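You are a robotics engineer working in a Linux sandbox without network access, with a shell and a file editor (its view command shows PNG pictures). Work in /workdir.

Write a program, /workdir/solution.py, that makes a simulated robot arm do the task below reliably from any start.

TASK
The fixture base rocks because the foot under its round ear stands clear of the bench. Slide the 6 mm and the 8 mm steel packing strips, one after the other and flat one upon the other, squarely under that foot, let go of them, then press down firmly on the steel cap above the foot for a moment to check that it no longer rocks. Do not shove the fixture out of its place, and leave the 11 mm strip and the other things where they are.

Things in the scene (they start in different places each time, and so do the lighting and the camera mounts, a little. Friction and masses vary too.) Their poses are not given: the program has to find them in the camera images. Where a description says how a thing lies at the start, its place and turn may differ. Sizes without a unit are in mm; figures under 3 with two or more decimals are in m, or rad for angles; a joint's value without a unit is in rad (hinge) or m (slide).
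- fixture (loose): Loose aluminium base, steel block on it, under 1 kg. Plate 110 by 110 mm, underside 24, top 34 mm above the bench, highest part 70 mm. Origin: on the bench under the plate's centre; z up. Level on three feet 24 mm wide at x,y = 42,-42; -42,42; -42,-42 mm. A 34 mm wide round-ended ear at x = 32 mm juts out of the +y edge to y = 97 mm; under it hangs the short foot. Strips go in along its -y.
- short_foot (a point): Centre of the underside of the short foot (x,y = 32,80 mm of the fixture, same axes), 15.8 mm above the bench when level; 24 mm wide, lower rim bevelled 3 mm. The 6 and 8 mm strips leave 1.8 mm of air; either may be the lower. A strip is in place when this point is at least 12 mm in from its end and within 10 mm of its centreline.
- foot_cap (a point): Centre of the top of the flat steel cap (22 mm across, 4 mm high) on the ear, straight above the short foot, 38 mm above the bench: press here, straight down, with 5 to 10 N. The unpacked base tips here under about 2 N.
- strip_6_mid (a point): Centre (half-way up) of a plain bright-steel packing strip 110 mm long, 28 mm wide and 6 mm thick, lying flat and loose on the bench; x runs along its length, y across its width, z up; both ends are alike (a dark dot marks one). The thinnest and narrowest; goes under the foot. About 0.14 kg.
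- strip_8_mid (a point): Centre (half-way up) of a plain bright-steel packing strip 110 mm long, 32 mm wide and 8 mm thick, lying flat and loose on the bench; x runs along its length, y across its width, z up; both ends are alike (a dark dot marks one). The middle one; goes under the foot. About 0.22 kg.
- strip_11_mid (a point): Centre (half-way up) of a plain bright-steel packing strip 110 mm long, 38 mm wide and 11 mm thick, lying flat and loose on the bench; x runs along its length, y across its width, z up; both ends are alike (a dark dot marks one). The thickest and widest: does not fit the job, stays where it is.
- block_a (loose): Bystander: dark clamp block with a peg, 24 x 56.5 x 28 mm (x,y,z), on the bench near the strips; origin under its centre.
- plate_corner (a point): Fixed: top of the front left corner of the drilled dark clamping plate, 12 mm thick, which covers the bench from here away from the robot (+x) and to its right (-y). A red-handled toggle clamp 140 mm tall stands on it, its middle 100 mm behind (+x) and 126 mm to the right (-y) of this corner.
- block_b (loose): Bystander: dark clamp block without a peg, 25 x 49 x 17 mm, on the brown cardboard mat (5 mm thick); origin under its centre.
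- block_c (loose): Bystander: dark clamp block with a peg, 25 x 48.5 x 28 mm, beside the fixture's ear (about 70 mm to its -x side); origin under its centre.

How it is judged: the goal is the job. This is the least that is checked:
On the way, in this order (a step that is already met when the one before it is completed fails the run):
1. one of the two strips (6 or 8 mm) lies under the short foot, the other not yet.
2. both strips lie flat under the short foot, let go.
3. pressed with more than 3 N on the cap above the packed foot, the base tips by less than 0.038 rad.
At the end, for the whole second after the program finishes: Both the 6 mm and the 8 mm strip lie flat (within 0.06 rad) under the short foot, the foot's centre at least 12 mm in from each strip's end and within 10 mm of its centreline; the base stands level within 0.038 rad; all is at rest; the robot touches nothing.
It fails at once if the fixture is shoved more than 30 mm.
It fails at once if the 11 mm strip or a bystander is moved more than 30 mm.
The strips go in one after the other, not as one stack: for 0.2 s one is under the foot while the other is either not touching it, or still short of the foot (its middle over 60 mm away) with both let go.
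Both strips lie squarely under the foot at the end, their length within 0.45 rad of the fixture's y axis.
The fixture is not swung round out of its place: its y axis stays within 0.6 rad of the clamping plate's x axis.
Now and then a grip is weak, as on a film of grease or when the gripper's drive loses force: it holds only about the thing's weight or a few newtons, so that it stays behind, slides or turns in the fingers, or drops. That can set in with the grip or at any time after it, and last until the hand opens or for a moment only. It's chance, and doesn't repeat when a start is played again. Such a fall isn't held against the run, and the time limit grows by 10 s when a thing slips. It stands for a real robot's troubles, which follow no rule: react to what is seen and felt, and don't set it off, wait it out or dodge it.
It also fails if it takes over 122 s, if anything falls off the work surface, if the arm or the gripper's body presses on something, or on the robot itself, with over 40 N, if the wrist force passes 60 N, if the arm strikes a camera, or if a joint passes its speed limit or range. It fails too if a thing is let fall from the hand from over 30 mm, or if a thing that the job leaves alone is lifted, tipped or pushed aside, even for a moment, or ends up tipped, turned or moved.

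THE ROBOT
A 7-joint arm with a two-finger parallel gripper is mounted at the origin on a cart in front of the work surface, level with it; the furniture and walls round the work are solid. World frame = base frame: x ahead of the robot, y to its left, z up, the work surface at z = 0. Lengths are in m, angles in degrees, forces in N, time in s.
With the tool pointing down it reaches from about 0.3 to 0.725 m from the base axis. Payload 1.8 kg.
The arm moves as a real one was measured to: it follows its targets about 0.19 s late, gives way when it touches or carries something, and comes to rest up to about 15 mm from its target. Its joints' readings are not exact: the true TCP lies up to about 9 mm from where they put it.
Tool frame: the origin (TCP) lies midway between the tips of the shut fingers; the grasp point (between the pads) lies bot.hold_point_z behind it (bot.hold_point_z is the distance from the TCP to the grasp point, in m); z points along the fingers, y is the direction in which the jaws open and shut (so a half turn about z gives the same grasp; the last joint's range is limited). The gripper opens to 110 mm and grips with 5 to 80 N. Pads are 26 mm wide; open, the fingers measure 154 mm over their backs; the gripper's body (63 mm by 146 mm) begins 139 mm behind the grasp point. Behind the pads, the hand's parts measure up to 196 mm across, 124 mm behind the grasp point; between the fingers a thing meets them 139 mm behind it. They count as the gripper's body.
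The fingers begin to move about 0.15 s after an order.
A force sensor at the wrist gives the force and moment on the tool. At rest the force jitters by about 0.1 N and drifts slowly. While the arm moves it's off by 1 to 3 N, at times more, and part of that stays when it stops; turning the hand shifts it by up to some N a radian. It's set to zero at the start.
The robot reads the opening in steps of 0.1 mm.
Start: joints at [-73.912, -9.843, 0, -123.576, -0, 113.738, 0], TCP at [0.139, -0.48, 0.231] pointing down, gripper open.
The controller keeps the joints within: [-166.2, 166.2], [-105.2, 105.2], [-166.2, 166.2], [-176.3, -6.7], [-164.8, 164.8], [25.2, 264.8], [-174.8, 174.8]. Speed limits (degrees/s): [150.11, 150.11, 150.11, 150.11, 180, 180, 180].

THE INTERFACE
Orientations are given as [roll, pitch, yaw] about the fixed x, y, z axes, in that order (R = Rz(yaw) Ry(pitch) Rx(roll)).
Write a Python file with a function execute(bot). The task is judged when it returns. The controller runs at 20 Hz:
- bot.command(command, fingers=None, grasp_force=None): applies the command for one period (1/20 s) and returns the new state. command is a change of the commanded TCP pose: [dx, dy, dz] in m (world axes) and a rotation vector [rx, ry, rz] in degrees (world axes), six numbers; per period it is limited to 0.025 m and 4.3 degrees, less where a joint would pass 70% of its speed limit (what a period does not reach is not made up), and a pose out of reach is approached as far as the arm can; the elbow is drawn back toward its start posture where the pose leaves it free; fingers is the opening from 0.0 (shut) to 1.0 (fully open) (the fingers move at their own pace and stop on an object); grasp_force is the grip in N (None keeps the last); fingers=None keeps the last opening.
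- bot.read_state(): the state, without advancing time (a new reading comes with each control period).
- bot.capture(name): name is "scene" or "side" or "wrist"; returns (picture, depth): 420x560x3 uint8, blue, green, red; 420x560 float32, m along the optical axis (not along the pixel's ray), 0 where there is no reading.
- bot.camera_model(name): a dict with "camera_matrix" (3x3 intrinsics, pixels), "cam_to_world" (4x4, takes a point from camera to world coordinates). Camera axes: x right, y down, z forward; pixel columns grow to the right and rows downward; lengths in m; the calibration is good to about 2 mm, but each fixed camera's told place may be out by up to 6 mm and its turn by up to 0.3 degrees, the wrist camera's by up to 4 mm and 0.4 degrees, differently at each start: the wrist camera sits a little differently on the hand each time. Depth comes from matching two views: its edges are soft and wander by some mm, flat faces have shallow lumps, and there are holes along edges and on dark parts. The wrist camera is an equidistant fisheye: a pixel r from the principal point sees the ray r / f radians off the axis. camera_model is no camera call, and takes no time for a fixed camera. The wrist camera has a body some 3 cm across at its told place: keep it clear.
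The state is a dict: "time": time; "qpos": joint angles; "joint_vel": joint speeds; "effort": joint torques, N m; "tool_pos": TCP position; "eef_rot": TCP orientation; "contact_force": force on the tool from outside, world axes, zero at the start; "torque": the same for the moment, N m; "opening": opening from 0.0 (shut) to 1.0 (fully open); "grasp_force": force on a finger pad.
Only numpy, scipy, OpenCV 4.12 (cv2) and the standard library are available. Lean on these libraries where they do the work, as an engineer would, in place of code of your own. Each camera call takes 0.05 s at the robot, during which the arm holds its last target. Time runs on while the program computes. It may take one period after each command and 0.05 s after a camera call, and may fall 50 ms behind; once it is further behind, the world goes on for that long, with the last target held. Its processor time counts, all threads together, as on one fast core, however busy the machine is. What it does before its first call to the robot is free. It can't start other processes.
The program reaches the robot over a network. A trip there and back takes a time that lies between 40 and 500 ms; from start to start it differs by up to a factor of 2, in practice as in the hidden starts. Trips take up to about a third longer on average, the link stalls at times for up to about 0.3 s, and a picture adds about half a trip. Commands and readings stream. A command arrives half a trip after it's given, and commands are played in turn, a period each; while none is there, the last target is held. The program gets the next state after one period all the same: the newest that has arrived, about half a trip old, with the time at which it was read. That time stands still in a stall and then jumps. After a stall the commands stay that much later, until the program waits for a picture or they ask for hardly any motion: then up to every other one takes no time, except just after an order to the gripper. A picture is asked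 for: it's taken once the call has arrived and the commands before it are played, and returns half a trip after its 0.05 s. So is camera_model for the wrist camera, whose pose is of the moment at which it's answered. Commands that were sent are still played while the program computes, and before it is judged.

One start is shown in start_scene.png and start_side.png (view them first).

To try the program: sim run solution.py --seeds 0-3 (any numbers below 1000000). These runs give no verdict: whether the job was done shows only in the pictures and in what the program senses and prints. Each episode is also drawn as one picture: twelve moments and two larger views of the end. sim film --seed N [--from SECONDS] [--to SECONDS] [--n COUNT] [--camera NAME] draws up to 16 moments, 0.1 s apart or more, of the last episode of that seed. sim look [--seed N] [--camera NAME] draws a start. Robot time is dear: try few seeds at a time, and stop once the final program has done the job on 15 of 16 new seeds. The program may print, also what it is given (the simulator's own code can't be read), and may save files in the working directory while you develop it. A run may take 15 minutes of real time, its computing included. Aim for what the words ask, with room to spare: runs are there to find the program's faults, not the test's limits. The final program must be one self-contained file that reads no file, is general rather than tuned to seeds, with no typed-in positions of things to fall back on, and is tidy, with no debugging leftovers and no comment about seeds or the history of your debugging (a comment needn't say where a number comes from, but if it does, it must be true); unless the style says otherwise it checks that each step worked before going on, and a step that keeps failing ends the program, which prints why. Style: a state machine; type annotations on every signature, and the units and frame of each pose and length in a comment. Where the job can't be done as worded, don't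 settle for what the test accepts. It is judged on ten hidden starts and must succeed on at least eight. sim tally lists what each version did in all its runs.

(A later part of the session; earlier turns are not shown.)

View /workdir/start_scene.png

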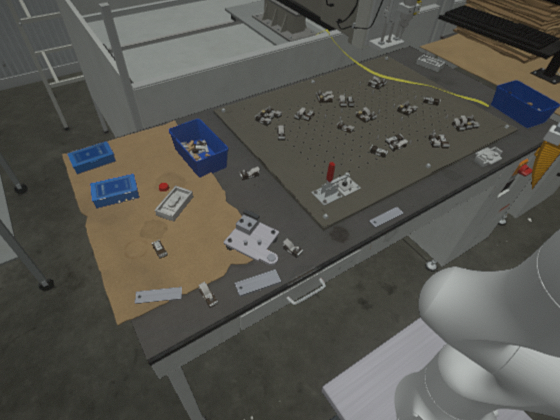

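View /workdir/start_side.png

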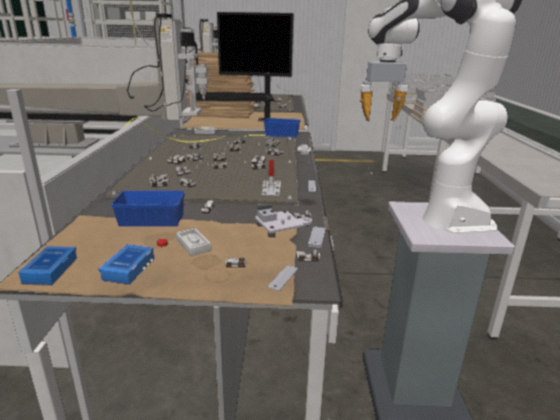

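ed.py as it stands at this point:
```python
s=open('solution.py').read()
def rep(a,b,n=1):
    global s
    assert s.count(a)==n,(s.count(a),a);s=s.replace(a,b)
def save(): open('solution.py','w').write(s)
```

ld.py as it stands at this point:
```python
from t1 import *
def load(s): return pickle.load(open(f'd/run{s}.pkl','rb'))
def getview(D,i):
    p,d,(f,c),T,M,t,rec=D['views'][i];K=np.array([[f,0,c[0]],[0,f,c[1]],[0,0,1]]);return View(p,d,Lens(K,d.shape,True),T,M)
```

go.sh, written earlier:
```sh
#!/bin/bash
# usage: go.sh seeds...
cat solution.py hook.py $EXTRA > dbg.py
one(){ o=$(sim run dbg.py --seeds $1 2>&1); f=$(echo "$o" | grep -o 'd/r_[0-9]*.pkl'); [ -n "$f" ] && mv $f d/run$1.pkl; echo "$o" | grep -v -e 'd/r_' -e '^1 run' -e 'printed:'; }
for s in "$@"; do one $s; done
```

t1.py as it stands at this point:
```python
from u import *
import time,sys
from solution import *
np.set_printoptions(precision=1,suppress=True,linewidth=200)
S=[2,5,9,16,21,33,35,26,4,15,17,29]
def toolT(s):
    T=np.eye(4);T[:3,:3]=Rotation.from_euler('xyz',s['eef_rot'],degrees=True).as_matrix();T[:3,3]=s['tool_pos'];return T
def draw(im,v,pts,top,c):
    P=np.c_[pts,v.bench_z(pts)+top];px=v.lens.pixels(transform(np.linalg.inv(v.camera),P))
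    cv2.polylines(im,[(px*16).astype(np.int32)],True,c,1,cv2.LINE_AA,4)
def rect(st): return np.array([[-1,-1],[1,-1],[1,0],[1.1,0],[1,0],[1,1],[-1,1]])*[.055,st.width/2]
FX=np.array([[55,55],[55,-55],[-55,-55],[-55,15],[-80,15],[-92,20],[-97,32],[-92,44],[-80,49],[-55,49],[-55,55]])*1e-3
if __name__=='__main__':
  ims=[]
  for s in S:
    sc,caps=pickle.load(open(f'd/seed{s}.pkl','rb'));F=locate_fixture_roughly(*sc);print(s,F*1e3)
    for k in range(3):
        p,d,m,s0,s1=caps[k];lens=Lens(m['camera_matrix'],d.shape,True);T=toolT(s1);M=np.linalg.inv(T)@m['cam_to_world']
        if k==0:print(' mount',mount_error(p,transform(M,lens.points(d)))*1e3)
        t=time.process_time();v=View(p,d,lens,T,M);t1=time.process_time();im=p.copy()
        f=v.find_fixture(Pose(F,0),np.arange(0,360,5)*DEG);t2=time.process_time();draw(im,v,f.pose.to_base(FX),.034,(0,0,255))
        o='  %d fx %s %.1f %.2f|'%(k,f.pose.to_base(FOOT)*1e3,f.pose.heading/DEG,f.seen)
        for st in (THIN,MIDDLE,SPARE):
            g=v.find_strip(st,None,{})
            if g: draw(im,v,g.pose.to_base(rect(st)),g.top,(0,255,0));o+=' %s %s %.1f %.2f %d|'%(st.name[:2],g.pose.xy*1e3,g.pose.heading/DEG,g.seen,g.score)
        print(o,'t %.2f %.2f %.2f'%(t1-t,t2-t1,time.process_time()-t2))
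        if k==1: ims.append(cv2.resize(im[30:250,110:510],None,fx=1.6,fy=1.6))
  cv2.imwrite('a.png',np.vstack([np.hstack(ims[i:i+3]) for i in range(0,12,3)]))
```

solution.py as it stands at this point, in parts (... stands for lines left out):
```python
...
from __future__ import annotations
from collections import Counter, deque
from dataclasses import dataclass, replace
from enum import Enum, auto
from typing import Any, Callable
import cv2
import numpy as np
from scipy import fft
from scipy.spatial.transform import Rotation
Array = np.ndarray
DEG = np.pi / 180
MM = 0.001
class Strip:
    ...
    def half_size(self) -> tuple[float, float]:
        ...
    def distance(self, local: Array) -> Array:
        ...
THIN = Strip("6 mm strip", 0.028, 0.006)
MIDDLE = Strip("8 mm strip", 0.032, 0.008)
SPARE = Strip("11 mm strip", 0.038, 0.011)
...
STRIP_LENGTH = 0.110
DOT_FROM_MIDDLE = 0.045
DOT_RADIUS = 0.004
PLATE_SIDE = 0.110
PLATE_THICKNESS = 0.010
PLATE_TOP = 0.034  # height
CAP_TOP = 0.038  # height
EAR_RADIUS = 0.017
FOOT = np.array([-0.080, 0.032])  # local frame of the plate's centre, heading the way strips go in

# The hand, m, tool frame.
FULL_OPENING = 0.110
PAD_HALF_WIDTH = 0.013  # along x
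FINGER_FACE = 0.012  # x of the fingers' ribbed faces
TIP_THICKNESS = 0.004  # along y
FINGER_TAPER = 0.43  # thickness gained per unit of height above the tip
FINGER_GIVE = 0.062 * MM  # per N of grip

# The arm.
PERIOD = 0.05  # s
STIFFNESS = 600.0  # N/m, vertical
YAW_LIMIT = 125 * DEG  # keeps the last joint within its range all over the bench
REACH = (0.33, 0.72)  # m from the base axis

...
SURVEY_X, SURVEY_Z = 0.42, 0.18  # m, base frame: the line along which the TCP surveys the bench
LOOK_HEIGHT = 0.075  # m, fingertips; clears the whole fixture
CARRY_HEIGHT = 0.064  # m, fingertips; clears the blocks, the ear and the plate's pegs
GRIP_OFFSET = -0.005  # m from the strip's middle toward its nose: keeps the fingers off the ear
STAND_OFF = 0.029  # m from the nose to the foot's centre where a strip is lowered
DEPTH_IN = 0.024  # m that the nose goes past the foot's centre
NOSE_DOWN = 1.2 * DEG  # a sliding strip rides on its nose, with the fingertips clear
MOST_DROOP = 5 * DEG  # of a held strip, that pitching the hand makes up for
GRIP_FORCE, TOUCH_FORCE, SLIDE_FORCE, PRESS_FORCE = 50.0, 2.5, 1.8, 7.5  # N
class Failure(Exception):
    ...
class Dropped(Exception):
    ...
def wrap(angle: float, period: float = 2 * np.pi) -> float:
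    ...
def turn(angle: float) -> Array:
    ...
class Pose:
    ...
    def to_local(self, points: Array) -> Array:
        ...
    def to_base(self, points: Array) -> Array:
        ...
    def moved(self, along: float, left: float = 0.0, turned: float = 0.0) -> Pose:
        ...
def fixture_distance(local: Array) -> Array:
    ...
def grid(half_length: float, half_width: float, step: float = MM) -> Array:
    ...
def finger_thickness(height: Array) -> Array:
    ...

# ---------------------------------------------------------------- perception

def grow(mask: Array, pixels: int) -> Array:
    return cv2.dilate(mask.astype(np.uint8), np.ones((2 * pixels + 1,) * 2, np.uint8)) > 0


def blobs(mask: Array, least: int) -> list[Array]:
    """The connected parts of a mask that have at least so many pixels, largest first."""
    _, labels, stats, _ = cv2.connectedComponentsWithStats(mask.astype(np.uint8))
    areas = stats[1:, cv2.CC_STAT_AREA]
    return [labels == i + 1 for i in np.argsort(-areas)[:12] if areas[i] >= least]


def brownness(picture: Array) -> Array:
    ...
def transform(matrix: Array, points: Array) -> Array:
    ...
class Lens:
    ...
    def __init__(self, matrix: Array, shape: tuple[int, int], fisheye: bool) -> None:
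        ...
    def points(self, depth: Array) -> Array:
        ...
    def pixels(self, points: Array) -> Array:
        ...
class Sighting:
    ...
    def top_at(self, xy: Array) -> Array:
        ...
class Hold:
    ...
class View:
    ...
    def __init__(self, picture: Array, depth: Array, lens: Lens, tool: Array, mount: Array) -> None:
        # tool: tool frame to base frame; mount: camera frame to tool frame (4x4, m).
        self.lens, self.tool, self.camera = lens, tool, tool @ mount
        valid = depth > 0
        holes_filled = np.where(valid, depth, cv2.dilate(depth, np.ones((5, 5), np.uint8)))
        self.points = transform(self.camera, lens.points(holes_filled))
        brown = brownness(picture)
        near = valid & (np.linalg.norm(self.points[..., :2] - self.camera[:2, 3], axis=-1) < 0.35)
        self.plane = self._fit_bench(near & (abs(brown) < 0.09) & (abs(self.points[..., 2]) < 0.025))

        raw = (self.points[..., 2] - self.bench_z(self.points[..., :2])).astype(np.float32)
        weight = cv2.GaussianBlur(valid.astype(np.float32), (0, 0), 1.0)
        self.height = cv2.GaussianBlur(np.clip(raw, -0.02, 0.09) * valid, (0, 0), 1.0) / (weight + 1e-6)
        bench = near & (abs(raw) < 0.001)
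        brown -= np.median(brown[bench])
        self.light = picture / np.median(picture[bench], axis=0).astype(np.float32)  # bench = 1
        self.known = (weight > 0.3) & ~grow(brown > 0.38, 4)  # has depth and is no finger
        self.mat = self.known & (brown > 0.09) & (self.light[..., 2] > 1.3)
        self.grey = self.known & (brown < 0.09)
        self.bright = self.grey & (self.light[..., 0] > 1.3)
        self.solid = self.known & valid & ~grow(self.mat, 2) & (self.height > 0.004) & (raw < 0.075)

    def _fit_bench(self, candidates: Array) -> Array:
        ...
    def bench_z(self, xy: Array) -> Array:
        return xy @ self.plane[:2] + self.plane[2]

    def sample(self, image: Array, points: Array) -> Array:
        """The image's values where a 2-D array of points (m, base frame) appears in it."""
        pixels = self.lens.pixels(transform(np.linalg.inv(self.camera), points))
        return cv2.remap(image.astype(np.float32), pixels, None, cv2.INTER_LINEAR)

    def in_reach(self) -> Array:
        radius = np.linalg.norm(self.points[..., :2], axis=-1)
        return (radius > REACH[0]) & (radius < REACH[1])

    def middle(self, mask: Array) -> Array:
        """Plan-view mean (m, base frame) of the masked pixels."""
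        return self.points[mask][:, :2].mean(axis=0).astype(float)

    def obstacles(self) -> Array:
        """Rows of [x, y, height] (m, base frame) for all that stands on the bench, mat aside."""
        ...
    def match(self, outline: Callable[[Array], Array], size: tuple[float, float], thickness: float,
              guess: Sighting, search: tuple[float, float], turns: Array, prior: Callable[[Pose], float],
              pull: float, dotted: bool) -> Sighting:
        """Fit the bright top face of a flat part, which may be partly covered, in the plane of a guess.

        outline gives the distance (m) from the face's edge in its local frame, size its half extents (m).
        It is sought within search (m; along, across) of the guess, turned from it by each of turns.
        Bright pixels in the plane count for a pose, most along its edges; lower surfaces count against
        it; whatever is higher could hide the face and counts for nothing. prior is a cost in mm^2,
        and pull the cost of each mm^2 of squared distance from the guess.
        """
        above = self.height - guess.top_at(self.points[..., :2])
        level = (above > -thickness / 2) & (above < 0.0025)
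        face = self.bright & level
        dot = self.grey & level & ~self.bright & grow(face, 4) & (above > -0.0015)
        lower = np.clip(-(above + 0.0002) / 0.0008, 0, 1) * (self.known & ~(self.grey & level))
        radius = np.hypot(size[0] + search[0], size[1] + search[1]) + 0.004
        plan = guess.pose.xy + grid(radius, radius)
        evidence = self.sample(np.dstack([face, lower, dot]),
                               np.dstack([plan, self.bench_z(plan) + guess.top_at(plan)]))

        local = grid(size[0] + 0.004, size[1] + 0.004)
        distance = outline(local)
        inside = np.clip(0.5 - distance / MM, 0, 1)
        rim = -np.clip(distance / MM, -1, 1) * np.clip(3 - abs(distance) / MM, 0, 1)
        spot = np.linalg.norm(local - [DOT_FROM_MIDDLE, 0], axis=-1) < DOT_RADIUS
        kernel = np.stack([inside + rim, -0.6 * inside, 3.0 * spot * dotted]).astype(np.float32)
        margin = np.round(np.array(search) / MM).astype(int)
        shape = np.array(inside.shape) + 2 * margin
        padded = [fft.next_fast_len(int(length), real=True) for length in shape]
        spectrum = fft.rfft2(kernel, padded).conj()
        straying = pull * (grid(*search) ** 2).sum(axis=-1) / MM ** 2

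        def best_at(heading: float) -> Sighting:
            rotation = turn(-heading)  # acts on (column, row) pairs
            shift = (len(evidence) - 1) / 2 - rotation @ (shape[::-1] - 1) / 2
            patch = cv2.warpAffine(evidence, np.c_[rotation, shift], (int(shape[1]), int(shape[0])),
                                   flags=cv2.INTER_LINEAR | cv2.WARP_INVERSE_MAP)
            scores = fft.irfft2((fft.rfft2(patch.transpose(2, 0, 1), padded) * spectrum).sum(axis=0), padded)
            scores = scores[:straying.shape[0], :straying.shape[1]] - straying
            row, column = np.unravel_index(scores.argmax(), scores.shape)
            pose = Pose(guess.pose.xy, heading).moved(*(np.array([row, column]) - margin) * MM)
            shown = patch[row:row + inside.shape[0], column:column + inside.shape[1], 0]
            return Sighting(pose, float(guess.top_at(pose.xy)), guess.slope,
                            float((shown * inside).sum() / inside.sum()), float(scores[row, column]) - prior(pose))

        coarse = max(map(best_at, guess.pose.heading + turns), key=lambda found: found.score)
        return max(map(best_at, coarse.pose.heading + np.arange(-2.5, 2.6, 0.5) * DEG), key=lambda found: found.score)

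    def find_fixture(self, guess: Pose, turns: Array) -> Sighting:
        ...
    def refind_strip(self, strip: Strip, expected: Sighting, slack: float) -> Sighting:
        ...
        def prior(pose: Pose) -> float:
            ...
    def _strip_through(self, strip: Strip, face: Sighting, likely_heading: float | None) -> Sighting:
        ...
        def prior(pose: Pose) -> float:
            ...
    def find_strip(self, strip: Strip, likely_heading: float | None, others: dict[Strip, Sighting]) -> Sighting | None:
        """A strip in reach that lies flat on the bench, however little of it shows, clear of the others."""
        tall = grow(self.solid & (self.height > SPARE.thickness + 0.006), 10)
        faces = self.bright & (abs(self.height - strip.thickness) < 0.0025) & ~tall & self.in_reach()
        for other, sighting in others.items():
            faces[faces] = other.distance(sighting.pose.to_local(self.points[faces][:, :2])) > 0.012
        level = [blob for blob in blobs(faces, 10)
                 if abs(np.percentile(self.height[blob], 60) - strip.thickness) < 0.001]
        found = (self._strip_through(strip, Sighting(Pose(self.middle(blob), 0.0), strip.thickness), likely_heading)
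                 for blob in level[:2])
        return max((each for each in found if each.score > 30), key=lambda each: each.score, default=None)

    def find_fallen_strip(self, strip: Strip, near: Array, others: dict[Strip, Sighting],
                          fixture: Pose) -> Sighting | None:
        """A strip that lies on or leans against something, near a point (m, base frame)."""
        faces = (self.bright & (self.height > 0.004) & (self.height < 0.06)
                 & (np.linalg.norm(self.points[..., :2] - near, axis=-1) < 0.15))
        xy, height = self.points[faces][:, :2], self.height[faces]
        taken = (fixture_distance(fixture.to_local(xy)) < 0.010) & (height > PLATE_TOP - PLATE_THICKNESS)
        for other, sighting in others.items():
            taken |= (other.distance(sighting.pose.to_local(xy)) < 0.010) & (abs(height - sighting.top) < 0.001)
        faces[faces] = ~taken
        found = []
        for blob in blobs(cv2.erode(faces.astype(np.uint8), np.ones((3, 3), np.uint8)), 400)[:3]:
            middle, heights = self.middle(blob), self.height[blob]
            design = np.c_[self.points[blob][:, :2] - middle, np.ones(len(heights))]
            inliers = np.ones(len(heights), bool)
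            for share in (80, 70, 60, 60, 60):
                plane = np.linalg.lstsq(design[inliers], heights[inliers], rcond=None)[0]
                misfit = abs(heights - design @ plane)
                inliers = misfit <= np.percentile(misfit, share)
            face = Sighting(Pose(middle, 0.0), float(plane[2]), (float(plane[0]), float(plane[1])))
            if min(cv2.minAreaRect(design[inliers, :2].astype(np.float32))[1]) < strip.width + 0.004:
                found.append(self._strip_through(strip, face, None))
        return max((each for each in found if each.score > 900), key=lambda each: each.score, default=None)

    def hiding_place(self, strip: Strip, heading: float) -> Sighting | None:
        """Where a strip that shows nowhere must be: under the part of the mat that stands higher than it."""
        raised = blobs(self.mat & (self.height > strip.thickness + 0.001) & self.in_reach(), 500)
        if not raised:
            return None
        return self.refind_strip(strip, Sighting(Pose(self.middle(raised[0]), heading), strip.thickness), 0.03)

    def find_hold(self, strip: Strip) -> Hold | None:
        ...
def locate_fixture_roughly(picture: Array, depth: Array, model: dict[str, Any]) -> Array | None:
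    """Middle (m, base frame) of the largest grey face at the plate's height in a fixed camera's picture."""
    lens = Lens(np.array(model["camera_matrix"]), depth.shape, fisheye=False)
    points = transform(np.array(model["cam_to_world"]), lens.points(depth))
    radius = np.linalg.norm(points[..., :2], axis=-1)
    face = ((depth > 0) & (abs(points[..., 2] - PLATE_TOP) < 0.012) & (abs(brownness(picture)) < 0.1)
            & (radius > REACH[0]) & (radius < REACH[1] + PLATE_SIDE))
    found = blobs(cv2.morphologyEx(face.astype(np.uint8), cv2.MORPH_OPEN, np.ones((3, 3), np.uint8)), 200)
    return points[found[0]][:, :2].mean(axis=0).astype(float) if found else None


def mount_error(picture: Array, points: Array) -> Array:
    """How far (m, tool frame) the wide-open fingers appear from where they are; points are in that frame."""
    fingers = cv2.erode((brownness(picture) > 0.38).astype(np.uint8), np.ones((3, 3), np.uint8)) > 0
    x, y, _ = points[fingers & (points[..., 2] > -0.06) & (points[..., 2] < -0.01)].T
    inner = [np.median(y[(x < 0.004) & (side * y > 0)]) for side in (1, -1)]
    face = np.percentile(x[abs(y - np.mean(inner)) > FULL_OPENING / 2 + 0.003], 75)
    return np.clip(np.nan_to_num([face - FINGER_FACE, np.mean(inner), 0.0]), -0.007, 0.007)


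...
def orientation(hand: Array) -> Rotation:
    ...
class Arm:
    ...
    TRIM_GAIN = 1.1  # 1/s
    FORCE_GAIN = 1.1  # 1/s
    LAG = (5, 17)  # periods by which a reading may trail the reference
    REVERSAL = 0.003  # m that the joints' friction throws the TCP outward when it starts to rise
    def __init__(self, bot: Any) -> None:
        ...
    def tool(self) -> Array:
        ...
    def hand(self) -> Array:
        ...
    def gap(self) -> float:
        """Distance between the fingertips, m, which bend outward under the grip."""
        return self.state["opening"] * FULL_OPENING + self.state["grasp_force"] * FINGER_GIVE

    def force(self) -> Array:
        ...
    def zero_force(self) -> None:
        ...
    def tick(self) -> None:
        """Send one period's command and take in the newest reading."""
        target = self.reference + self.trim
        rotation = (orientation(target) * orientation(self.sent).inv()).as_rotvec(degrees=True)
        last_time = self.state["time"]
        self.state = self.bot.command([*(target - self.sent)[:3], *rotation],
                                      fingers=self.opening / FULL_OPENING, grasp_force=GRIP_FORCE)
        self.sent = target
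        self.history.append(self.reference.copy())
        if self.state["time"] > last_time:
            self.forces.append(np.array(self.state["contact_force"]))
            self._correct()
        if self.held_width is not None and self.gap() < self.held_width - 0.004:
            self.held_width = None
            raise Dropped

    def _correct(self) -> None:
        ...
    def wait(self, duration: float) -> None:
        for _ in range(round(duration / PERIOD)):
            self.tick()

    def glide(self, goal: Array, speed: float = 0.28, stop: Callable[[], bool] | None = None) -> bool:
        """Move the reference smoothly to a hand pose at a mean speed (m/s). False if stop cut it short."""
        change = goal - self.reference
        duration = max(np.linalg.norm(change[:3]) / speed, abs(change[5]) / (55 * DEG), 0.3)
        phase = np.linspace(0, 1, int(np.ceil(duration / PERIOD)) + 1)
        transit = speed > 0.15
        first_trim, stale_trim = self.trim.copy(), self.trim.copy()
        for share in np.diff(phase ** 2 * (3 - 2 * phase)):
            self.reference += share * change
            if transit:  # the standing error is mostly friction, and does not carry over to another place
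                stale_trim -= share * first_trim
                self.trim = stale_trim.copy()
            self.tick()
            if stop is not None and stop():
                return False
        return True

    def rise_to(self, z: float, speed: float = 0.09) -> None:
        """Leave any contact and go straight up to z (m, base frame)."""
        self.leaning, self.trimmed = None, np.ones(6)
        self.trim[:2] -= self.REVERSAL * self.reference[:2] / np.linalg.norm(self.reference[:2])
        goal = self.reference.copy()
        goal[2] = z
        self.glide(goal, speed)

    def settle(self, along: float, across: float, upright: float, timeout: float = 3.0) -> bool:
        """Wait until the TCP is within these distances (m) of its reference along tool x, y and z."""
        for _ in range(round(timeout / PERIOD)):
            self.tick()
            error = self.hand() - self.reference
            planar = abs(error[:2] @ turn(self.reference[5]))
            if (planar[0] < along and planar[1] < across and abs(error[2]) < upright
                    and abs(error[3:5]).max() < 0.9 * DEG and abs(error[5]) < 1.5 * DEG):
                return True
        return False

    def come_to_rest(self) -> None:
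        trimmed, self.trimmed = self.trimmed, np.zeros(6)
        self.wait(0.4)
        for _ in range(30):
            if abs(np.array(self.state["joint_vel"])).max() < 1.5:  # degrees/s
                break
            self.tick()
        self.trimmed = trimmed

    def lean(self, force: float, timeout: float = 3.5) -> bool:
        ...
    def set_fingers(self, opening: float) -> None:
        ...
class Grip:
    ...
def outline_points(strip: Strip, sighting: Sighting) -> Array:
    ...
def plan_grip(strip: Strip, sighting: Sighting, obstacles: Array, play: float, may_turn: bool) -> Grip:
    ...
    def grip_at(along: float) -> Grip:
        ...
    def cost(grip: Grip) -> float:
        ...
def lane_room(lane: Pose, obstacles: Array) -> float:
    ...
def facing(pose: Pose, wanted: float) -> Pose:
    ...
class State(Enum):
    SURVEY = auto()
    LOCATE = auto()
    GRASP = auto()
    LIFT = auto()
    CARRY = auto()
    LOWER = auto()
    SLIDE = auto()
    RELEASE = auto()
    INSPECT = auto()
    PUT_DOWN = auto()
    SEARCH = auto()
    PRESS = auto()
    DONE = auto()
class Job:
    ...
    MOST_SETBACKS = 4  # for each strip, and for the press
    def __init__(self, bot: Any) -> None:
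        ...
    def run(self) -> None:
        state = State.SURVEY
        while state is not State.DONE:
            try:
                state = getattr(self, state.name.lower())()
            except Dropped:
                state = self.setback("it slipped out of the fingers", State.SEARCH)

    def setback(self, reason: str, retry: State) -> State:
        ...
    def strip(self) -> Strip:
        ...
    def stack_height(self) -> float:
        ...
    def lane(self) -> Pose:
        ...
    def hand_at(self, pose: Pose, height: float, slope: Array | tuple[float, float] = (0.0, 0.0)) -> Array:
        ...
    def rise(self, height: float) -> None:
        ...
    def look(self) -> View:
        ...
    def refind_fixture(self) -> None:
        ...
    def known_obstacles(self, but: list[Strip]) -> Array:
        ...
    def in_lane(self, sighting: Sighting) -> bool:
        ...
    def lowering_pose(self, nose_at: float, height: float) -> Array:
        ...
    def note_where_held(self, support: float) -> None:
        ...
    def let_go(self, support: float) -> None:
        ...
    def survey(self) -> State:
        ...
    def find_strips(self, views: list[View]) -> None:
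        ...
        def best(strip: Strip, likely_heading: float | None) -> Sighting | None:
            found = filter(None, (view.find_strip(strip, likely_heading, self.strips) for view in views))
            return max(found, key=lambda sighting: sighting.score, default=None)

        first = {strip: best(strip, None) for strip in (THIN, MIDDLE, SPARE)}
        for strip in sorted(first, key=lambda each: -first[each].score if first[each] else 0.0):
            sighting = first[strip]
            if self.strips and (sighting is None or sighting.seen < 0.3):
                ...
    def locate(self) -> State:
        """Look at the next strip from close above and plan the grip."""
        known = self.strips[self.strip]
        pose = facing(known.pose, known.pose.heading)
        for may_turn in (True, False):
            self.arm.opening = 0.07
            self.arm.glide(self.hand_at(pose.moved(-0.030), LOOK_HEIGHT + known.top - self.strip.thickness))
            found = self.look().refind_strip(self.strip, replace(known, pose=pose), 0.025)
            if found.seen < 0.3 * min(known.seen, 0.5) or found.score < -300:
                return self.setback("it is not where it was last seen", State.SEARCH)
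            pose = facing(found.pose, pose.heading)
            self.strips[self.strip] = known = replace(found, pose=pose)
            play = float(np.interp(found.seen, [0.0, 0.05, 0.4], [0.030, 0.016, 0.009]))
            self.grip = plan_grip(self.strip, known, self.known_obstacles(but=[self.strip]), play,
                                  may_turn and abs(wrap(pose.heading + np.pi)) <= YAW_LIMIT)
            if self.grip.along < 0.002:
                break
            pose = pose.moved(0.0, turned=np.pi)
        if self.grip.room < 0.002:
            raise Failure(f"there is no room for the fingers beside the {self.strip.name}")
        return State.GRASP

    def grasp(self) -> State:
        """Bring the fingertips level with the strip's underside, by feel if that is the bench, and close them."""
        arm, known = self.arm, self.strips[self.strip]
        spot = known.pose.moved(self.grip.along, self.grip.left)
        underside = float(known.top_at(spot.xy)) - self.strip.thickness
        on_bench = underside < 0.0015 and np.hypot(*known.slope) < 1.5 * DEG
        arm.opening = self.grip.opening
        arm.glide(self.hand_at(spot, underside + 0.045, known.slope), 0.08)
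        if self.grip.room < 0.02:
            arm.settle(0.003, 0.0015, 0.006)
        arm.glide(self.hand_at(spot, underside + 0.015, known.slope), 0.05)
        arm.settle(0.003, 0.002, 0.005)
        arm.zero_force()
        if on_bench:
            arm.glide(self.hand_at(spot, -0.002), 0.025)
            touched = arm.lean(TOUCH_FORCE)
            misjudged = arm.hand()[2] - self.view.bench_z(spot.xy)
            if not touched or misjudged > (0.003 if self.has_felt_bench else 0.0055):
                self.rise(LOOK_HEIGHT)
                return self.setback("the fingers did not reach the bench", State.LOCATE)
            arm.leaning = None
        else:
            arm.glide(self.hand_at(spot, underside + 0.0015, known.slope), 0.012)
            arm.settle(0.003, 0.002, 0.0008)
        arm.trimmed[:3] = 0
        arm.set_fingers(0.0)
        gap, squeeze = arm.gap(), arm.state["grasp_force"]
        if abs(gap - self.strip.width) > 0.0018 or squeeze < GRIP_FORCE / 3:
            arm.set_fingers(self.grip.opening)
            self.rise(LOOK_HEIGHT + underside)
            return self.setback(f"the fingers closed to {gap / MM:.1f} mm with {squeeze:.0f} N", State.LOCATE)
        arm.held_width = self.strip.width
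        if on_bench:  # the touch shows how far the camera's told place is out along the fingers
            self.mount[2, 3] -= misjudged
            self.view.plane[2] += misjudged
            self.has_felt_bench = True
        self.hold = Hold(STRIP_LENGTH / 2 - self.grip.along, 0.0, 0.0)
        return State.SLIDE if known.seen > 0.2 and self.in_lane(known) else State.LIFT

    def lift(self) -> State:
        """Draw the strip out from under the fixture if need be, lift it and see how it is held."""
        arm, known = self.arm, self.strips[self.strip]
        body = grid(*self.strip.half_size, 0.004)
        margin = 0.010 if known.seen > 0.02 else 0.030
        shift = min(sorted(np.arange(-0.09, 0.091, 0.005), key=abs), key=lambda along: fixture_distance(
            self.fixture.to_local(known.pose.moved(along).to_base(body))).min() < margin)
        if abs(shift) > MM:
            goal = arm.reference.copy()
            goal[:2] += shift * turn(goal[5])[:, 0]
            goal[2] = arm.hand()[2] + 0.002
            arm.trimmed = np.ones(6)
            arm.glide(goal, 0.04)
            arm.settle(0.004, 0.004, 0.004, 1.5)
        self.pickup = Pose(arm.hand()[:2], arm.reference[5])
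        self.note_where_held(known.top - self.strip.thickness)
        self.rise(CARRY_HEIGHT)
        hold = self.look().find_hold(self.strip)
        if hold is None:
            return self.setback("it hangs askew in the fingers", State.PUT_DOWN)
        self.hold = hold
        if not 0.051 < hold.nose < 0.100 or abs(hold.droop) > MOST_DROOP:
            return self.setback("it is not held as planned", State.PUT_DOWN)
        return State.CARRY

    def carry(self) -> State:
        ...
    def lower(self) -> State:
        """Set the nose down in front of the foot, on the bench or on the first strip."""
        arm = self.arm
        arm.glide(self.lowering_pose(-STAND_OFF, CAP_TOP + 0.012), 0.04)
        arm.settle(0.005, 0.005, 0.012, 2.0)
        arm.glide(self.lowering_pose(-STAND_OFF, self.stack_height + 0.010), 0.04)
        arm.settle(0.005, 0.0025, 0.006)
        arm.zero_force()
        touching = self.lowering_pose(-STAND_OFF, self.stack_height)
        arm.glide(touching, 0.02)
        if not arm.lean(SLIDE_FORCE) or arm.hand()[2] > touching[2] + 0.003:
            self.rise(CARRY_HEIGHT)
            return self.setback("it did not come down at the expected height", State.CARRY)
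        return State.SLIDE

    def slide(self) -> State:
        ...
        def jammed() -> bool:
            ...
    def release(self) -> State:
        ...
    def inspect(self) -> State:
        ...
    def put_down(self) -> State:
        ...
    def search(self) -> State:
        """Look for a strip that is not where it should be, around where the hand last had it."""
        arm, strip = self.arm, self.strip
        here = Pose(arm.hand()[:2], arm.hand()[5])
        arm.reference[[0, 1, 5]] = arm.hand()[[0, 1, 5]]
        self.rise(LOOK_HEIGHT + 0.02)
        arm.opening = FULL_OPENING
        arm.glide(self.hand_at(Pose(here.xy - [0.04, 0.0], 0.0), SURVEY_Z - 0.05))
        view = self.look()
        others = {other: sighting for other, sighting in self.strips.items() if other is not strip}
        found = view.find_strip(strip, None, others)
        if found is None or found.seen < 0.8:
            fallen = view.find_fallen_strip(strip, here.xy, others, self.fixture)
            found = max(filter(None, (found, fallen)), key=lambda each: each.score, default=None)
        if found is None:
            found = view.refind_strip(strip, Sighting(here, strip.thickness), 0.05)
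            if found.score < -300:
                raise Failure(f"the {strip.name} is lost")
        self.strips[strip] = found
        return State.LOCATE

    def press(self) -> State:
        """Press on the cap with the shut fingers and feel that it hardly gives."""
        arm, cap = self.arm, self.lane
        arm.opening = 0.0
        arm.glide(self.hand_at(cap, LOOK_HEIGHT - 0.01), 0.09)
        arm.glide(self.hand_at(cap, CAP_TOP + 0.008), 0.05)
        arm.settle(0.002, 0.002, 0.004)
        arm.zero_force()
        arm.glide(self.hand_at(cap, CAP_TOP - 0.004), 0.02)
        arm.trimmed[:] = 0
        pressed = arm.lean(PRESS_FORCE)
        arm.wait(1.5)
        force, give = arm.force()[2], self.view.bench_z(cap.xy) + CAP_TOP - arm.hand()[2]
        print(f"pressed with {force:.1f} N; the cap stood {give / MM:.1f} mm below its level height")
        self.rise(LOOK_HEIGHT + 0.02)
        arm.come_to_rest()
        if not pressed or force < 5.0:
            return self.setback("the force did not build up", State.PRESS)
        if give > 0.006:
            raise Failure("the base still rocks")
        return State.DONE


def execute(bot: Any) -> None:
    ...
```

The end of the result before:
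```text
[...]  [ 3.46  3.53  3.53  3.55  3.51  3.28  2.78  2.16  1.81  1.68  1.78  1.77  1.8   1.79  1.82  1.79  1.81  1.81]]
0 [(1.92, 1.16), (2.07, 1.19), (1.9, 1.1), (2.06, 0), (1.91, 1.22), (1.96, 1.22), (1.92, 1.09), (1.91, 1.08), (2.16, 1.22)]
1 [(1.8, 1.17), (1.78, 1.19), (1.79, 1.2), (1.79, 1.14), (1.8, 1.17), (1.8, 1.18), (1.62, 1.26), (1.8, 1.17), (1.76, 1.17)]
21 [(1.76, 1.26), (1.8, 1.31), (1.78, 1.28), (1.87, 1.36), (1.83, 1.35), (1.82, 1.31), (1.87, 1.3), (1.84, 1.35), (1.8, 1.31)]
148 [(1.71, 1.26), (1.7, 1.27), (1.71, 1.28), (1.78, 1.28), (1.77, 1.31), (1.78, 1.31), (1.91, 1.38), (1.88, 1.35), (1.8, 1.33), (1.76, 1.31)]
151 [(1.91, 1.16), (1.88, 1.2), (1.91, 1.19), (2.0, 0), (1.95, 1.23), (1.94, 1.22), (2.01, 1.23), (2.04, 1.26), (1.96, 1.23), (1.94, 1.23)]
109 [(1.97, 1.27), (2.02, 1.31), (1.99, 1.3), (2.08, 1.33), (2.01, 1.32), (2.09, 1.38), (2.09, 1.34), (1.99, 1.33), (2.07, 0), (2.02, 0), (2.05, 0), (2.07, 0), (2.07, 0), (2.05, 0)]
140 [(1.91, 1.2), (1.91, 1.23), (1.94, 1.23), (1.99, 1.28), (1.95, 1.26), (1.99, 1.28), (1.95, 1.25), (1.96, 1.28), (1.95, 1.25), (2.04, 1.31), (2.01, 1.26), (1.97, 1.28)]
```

```bash
cd /workdir; sim film --seed 140 --from 48.6 --to 49.7 --n 6 --camera wrist;  sim film --seed 109 --from 85.2 --to 86.6 --n 6 --camera wrist
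```

```text
picture: /workdir/pics/part_0_140.png
picture: /workdir/pics/part_1_109.png
```

View /workdir/pics/part_0_140.png

View /workdir/pics/part_1_109.png

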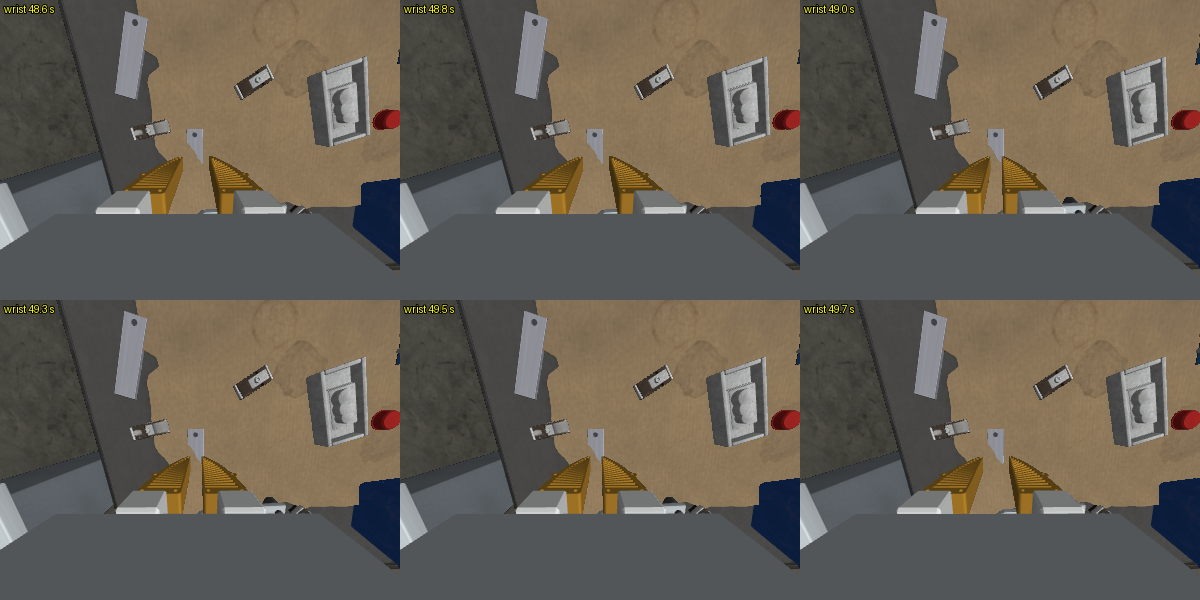

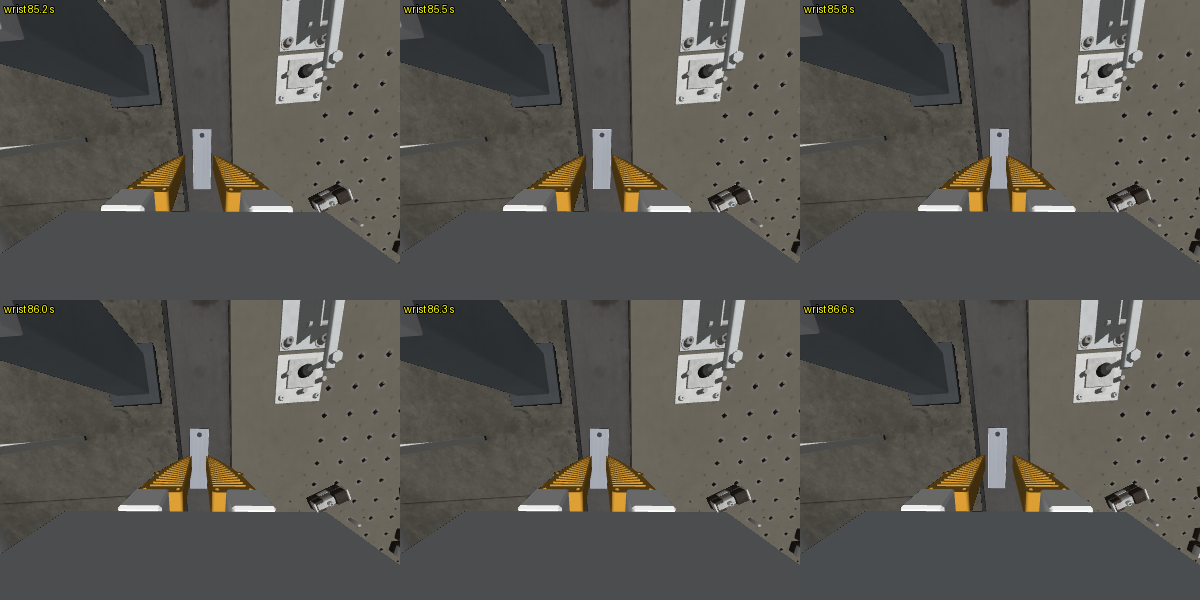

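```bash
cd /workdir; python3 - <<'E'
from ed import *
import ed
def between(a,b,new):
    i=ed.s.index(a);j=ed.s.index(b,i);ed.s=ed.s[:i]+new+ed.s[j:]
rep("FINGER_GIVE = 0.062 * MM  # per N of grip\n","")
rep('''        """Distance between the fingertips, m, which bend outward under the grip."""
        return self.state["opening"] * FULL_OPENING + self.state["grasp_force"] * FINGER_GIVE
''','''        """The opening, m; on a strip it reads some mm under the strip's width, as the pads give."""
        return self.state["opening"] * FULL_OPENING

    def grip_is_weak(self) -> bool:
        return self.state["grasp_force"] < GRIP_FORCE / 2
''')
rep("self.gap() < self.held_width - 0.004:","self.gap() < self.held_width / 2:")
rep("""        gap, squeeze = arm.gap(), arm.state["grasp_force"]
        if abs(gap - self.strip.width) > 0.0018 or squeeze < GRIP_FORCE / 3:
""","""        gap, squeeze = arm.gap(), arm.state["grasp_force"]
        if not -0.011 < gap - self.strip.width < 0.001 or arm.grip_is_weak():
""")
rep("""        target = self.reference + self.trim
""","""        step = self.reference + self.trim - self.sent
        target = self.sent + step / max(1.0, np.linalg.norm(step[:3]) / 0.024, np.linalg.norm(step[3:]) / (4.2 * DEG))
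""")
rep("""            self.tick()
        self.trimmed = trimmed
""","""            self.tick()
        self.trimmed = trimmed
        offset = self.hand() - self.sent  # beyond what friction explains, the controller has cut commands short
        self.sent += offset * (abs(offset) > [0.022, 0.022, 0.022, 3 * DEG, 3 * DEG, 5 * DEG])
""")
rep("""        arm.reference[[0, 1, 5]] = arm.hand()[[0, 1, 5]]
""","")
between("    def settle(self","    def come_to_rest",'''    def settle(self, along: float, across: float, upright: float, timeout: float = 3.0) -> bool:
        """Wait for the TCP to come within these distances (m) of its reference along tool x, y and z.

        False if it is still more than twice as far off after the timeout (s).
        """
        allowed = np.array([along, across, upright, 0.9 * DEG, 0.9 * DEG, 1.5 * DEG])
        for _ in range(round(timeout / PERIOD)):
            self.tick()
            error = self.hand() - self.reference
            error[:2] = error[:2] @ turn(self.reference[5])
            if (abs(error) < allowed).all():
                break
        return bool((abs(error) < 2 * allowed).all())

''')
rep("""        arm.settle(0.003, 0.002, 0.005)
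        arm.zero_force()
""","""        if not arm.settle(0.003, 0.002, 0.005):
            self.rise(LOOK_HEIGHT + underside)
            return self.setback("the hand did not settle over it", State.LOCATE)
        arm.zero_force()
""")
rep("""        arm.settle(0.005, 0.0025, 0.006)
        arm.zero_force()
        touching = self.lowering_pose(-STAND_OFF, self.stack_height)
        arm.glide(touching, 0.02)
        if not arm.lean(SLIDE_FORCE) or arm.hand()[2] > touching[2] + 0.003:
            self.rise(CARRY_HEIGHT)
            return self.setback("it did not come down at the expected height", State.CARRY)
        return State.SLIDE
""","""        if arm.settle(0.005, 0.0025, 0.006):
            arm.zero_force()
            touching = self.lowering_pose(-STAND_OFF, self.stack_height)
            arm.glide(touching, 0.02)
            if arm.lean(SLIDE_FORCE) and arm.hand()[2] < touching[2] + 0.003:
                return State.SLIDE
        self.rise(CARRY_HEIGHT)
        return self.setback("it did not come down where it should", State.CARRY)
""")
rep("""        arm.settle(0.002, 0.002, 0.004)
""","""        if not arm.settle(0.002, 0.002, 0.004):
            self.rise(LOOK_HEIGHT)
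            return self.setback("the hand did not settle over the cap", State.PRESS)
""")
rep("""                state = self.setback("it slipped out of the fingers", State.SEARCH)
""","""                stayed_behind = state is State.LIFT
                self.rise(LOOK_HEIGHT + 0.01)
                state = self.setback("it slipped out of the fingers", State.LOCATE if stayed_behind else State.SEARCH)
""")
rep("""        self.rise(LOOK_HEIGHT + 0.02)
        arm.opening = FULL_OPENING
""","""        arm.opening = FULL_OPENING
""")
rep("""            return self.setback("it is not held as planned", State.PUT_DOWN)
""","""            return self.setback("it is not held as planned", State.PUT_DOWN)
        if arm.grip_is_weak():
            return self.setback("the grip has gone weak", State.PUT_DOWN)
""")
rep("pose = facing(known.pose, known.pose.heading)","pose = facing(known.pose, self.lane.heading)")
rep("self.light[..., 0] > 1.3)","self.light[..., 0] > 1.42)")
rep("""        face = self.bright & level
""","""        face = self.bright & level & ~grow(self.bright & (above > 0.0035), 3)
""")
rep("""        level = [blob for blob in blobs(faces, 10)
""","""        level = [blob for blob in blobs(shed_specks(faces), 10)
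""")
rep("""blobs(cv2.morphologyEx(face.astype(np.uint8), cv2.MORPH_OPEN, np.ones((3, 3), np.uint8)), 200)""","blobs(shed_specks(face), 200)")
rep("""def blobs(mask""","""def shed_specks(mask: Array) -> Array:
    \"\"\"The mask without its parts that are under three pixels wide.\"\"\"
    return grow(~grow(~mask, 1), 1)


def blobs(mask""")
rep("blobs(cv2.erode(faces.astype(np.uint8), np.ones((3, 3), np.uint8)), 400)","blobs(~grow(~faces, 1), 400)")
rep("fingers = cv2.erode((brownness(picture) > 0.38).astype(np.uint8), np.ones((3, 3), np.uint8)) > 0","fingers = ~grow(brownness(picture) < 0.38, 1)")
rep("if found.seen < 0.3 * min(known.seen, 0.5) or found.score < -300:","if (known.seen > 0.1 and found.seen < 0.3 * min(known.seen, 0.5)) or found.score < -300:")
save()
E
cat > t2.py <<'E'
from ld import *
for s in [2,9,16,21,33,35]:
    sc,caps=pickle.load(open(f'd/seed{s}.pkl','rb'));vs=[]
    for p,d,m,s0,s1 in [caps[0],caps[2],caps[1]]:
        T=toolT(s1);vs.append(View(p,d,Lens(m['camera_matrix'],d.shape,True),T,np.linalg.inv(T)@m['cam_to_world']))
    j=Job.__new__(Job);j.strips={};j.find_strips(vs);print(s,[(k.name[:2],g.pose.xy*1e3,round(g.pose.heading/DEG),round(g.seen,2),int(g.score)) for k,g in j.strips.items()])
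for s in (0,1,21,148,151,109,140):
    D=load(s);vs=[getview(D,i) for i in range(3)]
    j=Job.__new__(Job);j.strips={};j.find_strips(vs);print(s,[(k.name[:2],g.pose.xy*1e3,round(g.pose.heading/DEG),round(g.seen,2),int(g.score)) for k,g in j.strips.items()])
E
python3 t2.py
```

```text
2 [('11', array([ 428.8, -231.4]), 100, 0.97, 4593), ('8 ', array([472.9, 280.5]), 56, 0.95, 3885), ('6 ', array([553.4, 165.1]), 106, 0.16, 638)]
9 [('11', array([437.1, 373.8]), 110, 0.97, 4580), ('8 ', array([ 432.8, -307.3]), 99, 0.96, 3863), ('6 ', array([524.4, 234.6]), 114, 0.17, 724)]
16 [('11', array([501.4, 375.5]), 96, 0.98, 4645), ('6 ', array([ 435.9, -210. ]), 95, 0.95, 3434), ('8 ', array([516.3, 140.9]), 96, 0.15, 696)]
21 [('11', array([ 437.7, -268.7]), 76, 0.97, 4612), ('6 ', array([508.6, 276.1]), 90, 0.64, 2408), ('8 ', array([520.9,  93.3]), 84, 0.3, 1208)]
33 [('11', array([485. , 370.7]), 80, 0.97, 4605), ('8 ', array([ 434.5, -255.5]), 90, 0.95, 3841), ('6 ', array([536.4, 178.5]), 90, 0.07, 333)]
35 [('11', array([ 434.1, -253.8]), 87, 0.96, 4538), ('8 ', array([439.1, 317.8]), 67, 0.95, 3847), ('6 ', array([522.3, 191.2]), 85, 0.06, 234)]
0 [('11', array([549.7, 300.2]), 95, 0.98, 4659), ('8 ', array([ 435.3, -298.6]), 92, 0.95, 3808), ('6 ', array([474.6, 298.9]), 88, 0.96, 3427)]
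1 [('11', array([ 427.1, -224. ]), 107, 0.96, 4541), ('8 ', array([443.8, 328.5]), 89, 0.95, 3883), ('6 ', array([422. , 322.3]), 93, 0.35, 1165)]
21 [('11', array([ 433.1, -272. ]), 76, 0.96, 4525), ('6 ', array([511.1, 275.9]), 90, 0.63, 2384), ('8 ', array([516.9,  90.1]), -95, 0.31, 1251)]
148 [('11', array([ 433.3, -261.1]), 90, 0.96, 4571), ('8 ', array([502.6, 317.3]), 72, 0.96, 3933), ('6 ', array([592.4, 147.7]), 107, 0.45, 1680)]
151 [('11', array([485.4, 382.8]), 87, 0.96, 4578), ('8 ', array([ 434.5, -322.4]), 90, 0.96, 3920), ('6 ', array([505.9, 177. ]), 88, 0.47, 1614)]
109 [('11', array([496.7, 349.8]), 97, 0.97, 4612), ('8 ', array([ 426.6, -388.4]), 88, 0.96, 3840), ('6 ', array([ 428.2, -389.3]), 88, 0.79, 2696)]
140 [('11', array([ 430.2, -233.4]), 90, 0.97, 4633), ('8 ', array([478. , 343.3]), 71, 0.97, 3882), ('6 ', array([534.6, 138.5]), 81, 0.0, 0)]
```

```bash
cd /workdir; python3 - <<'E'
from ed import *
import ed
rep("""        near = valid & (np.linalg.norm(self.points[..., :2] - self.camera[:2, 3], axis=-1) < 0.35)
""","""        off_centre = np.linalg.norm(self.points[..., :2] - self.camera[:2, 3], axis=-1)
        near = valid & (off_centre < 0.35)
        radius = np.linalg.norm(self.points[..., :2], axis=-1)
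        self.usable = (off_centre < 0.27) & (radius > REACH[0]) & (radius < REACH[1])  # in reach, heights exact
""")
i=ed.s.index("    def in_reach(self");j=ed.s.index("    def middle(self");ed.s=ed.s[:i]+ed.s[j:]
rep("self.in_reach()","self.usable",2)
rep("if self.strips and (sighting is None or sighting.seen < 0.3):","if self.strips and (sighting is None or sighting.seen < 0.9):")
save()
E
python3 t2.py; (cat inj.py; echo "_inject({('lower',1):35})") > x.py; EXTRA=x.py ./go.sh 109; ./go.sh 140
```

```text
2 [('11', array([ 428.8, -231.4]), 100, 0.97, 4593), ('8 ', array([472.9, 280.5]), 56, 0.95, 3885), ('6 ', array([564.2, 166.3]), 106, 0.14, 611)]
9 [('11', array([437.1, 374. ]), 110, 0.97, 4578), ('8 ', array([ 432.8, -307.3]), 99, 0.96, 3863), ('6 ', array([524.4, 234.6]), 114, 0.17, 724)]
16 [('11', array([501.4, 375.5]), 96, 0.98, 4645), ('6 ', array([ 435.9, -210. ]), 95, 0.95, 3434), ('8 ', array([516.3, 140.9]), 96, 0.15, 696)]
21 [('11', array([ 437.7, -268.7]), 76, 0.97, 4612), ('6 ', array([508.6, 276.1]), 90, 0.64, 2408), ('8 ', array([520.9,  93.3]), 84, 0.3, 1208)]
33 [('11', array([485. , 370.7]), 80, 0.97, 4605), ('8 ', array([ 434.5, -255.5]), 90, 0.95, 3841), ('6 ', array([546. , 180.8]), 90, 0.06, 311)]
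35 [('11', array([ 434.1, -253.8]), 87, 0.96, 4538), ('8 ', array([439.1, 317.8]), 67, 0.95, 3847), ('6 ', array([522.3, 191.2]), 85, 0.06, 234)]
0 [('11', array([549.7, 300.2]), 95, 0.98, 4659), ('8 ', array([ 435.3, -298.6]), 92, 0.95, 3808), ('6 ', array([474.6, 298.9]), 88, 0.96, 3427)]
1 [('11', array([ 438.5, -219.2]), 106, 0.96, 4544), ('8 ', array([443.8, 328.5]), 89, 0.95, 3883), ('6 ', array([547.4, 185.1]), 80, 0.17, 729)]
21 [('11', array([ 433.1, -272. ]), 76, 0.96, 4525), ('6 ', array([511.1, 275.9]), 90, 0.63, 2383), ('8 ', array([516.9,  90.1]), 85, 0.31, 1250)]
148 [('11', array([ 433.3, -261.1]), 90, 0.96, 4571), ('8 ', array([502.6, 317.3]), 72, 0.96, 3933), ('6 ', array([592.4, 147.7]), 107, 0.45, 1677)]
151 [('11', array([485.4, 382.8]), 87, 0.96, 4578), ('8 ', array([ 434.5, -322.4]), 90, 0.96, 3920), ('6 ', array([505.9, 177. ]), 88, 0.47, 1614)]
109 [('11', array([496.7, 349.8]), 97, 0.97, 4612), ('8 ', array([ 426.6, -388.4]), 88, 0.96, 3840), ('6 ', array([533.9,  61.6]), 92, 0.57, 1987)]
140 [('11', array([ 430.2, -233.4]), 90, 0.97, 4633), ('8 ', array([477.6, 343.4]), 71, 0.97, 3916), ('6 ', array([534.6, 138.5]), -99, 0.0, 0)]
seed 109: ran (87.71 s, 1.43 s of it while the program computed)
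  peaks (forces smoothed over 0.04 s; joint_speed as a share of its limit): {'wrist_N': 8.66, 'joint_speed': 0.65}
    6 mm strip: 24 mm in, 1 mm off centre, 2 degrees off square, 55% in sight
    54.9 s, 8 mm strip: it slipped out of the fingers; going on with SEARCH
    8 mm strip: 26 mm in, 0 mm off centre, 0 degrees off square, 52% in sight
    pressed with 7.9 N; the cap stood 2.3 mm below its level height
    done: the foot is packed and the base stands firm
    |survey@0 foot [615.  39.] 9 turn 0 6 {'11': 0.98, '8 ': 0.97, '6 ': 0.55} |locate@12 grip -5/0/46/24 |grasp@16 z-1.4 gap 24.6 |lift@21 hold 60.5/-0.1/-0.0 |carry@23 hold 60.5/-0.1/-0.0 |lower@26 z0.3 |slide@31 |release@33 |inspect@35 |locate@36 grip -5/0/50/37 |grasp@40 z-0.2 gap 28.9 |lift@45 hold 61.5/-0.2/-0.3 |carry@47 hold 60.5/-0.3/-0.3 |lower@51 <<slip>> z18.1 |search@55 |locate@57 grip -5/0/50/1000 |grasp@58 gap 28.6 |lift@64 hold 60.5/1.9/-0.1 |carry@65 hold 60.5/1.9/-0.0 |lower@67 z8.1 |slide@72 |release@75 |inspect@77 |press@78 z35.9
seed 109 drawn, picture: /workdir/pics/film_24_109.png
seed 140: ran (80.12 s, 1.08 s of it while the program computed)
  peaks (forces smoothed over 0.04 s; joint_speed as a share of its limit): {'wrist_N': 8.39, 'joint_speed': 0.56}
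    22.1 s, 6 mm strip: it is not held as planned; going on with PUT_DOWN
    6 mm strip: 25 mm in, 1 mm off centre, 0 degrees off square, 14% in sight
    8 mm strip: 27 mm in, 3 mm off centre, 0 degrees off square, 25% in sight
    pressed with 7.5 N; the cap stood 2.6 mm below its level height
    done: the foot is packed and the base stands firm
    |survey@0 foot [575.  79.] -1 turn 0 6 {'11': 0.97, '8 ': 0.97, '6 ': 0.0} |locate@11 grip -5/0/88/1000 |grasp@14 z-1.6 gap 24.6 |lift@19 hold 50.0/-0.3/-0.1 |put_down@22 z-0.1 |locate@27 grip -5/0/81/1000 |grasp@28 z-0.1 gap 24.6 |lift@32 hold 60.5/0.1/0.1 |carry@36 hold 60.5/-0.1/0.0 |lower@38 z0.5 |slide@43 |release@45 |inspect@47 |locate@48 grip -5/0/50/1000 |grasp@52 z-0.0 gap 28.9 |lift@55 hold 58.5/-0.2/-0.0 |carry@57 hold 58.5/-0.2/0.0 |lower@61 z6.5 |slide@65 |release@67 |inspect@69 |press@70 z35.6
seed 140 drawn, picture: /workdir/pics/film_25_140.png
```

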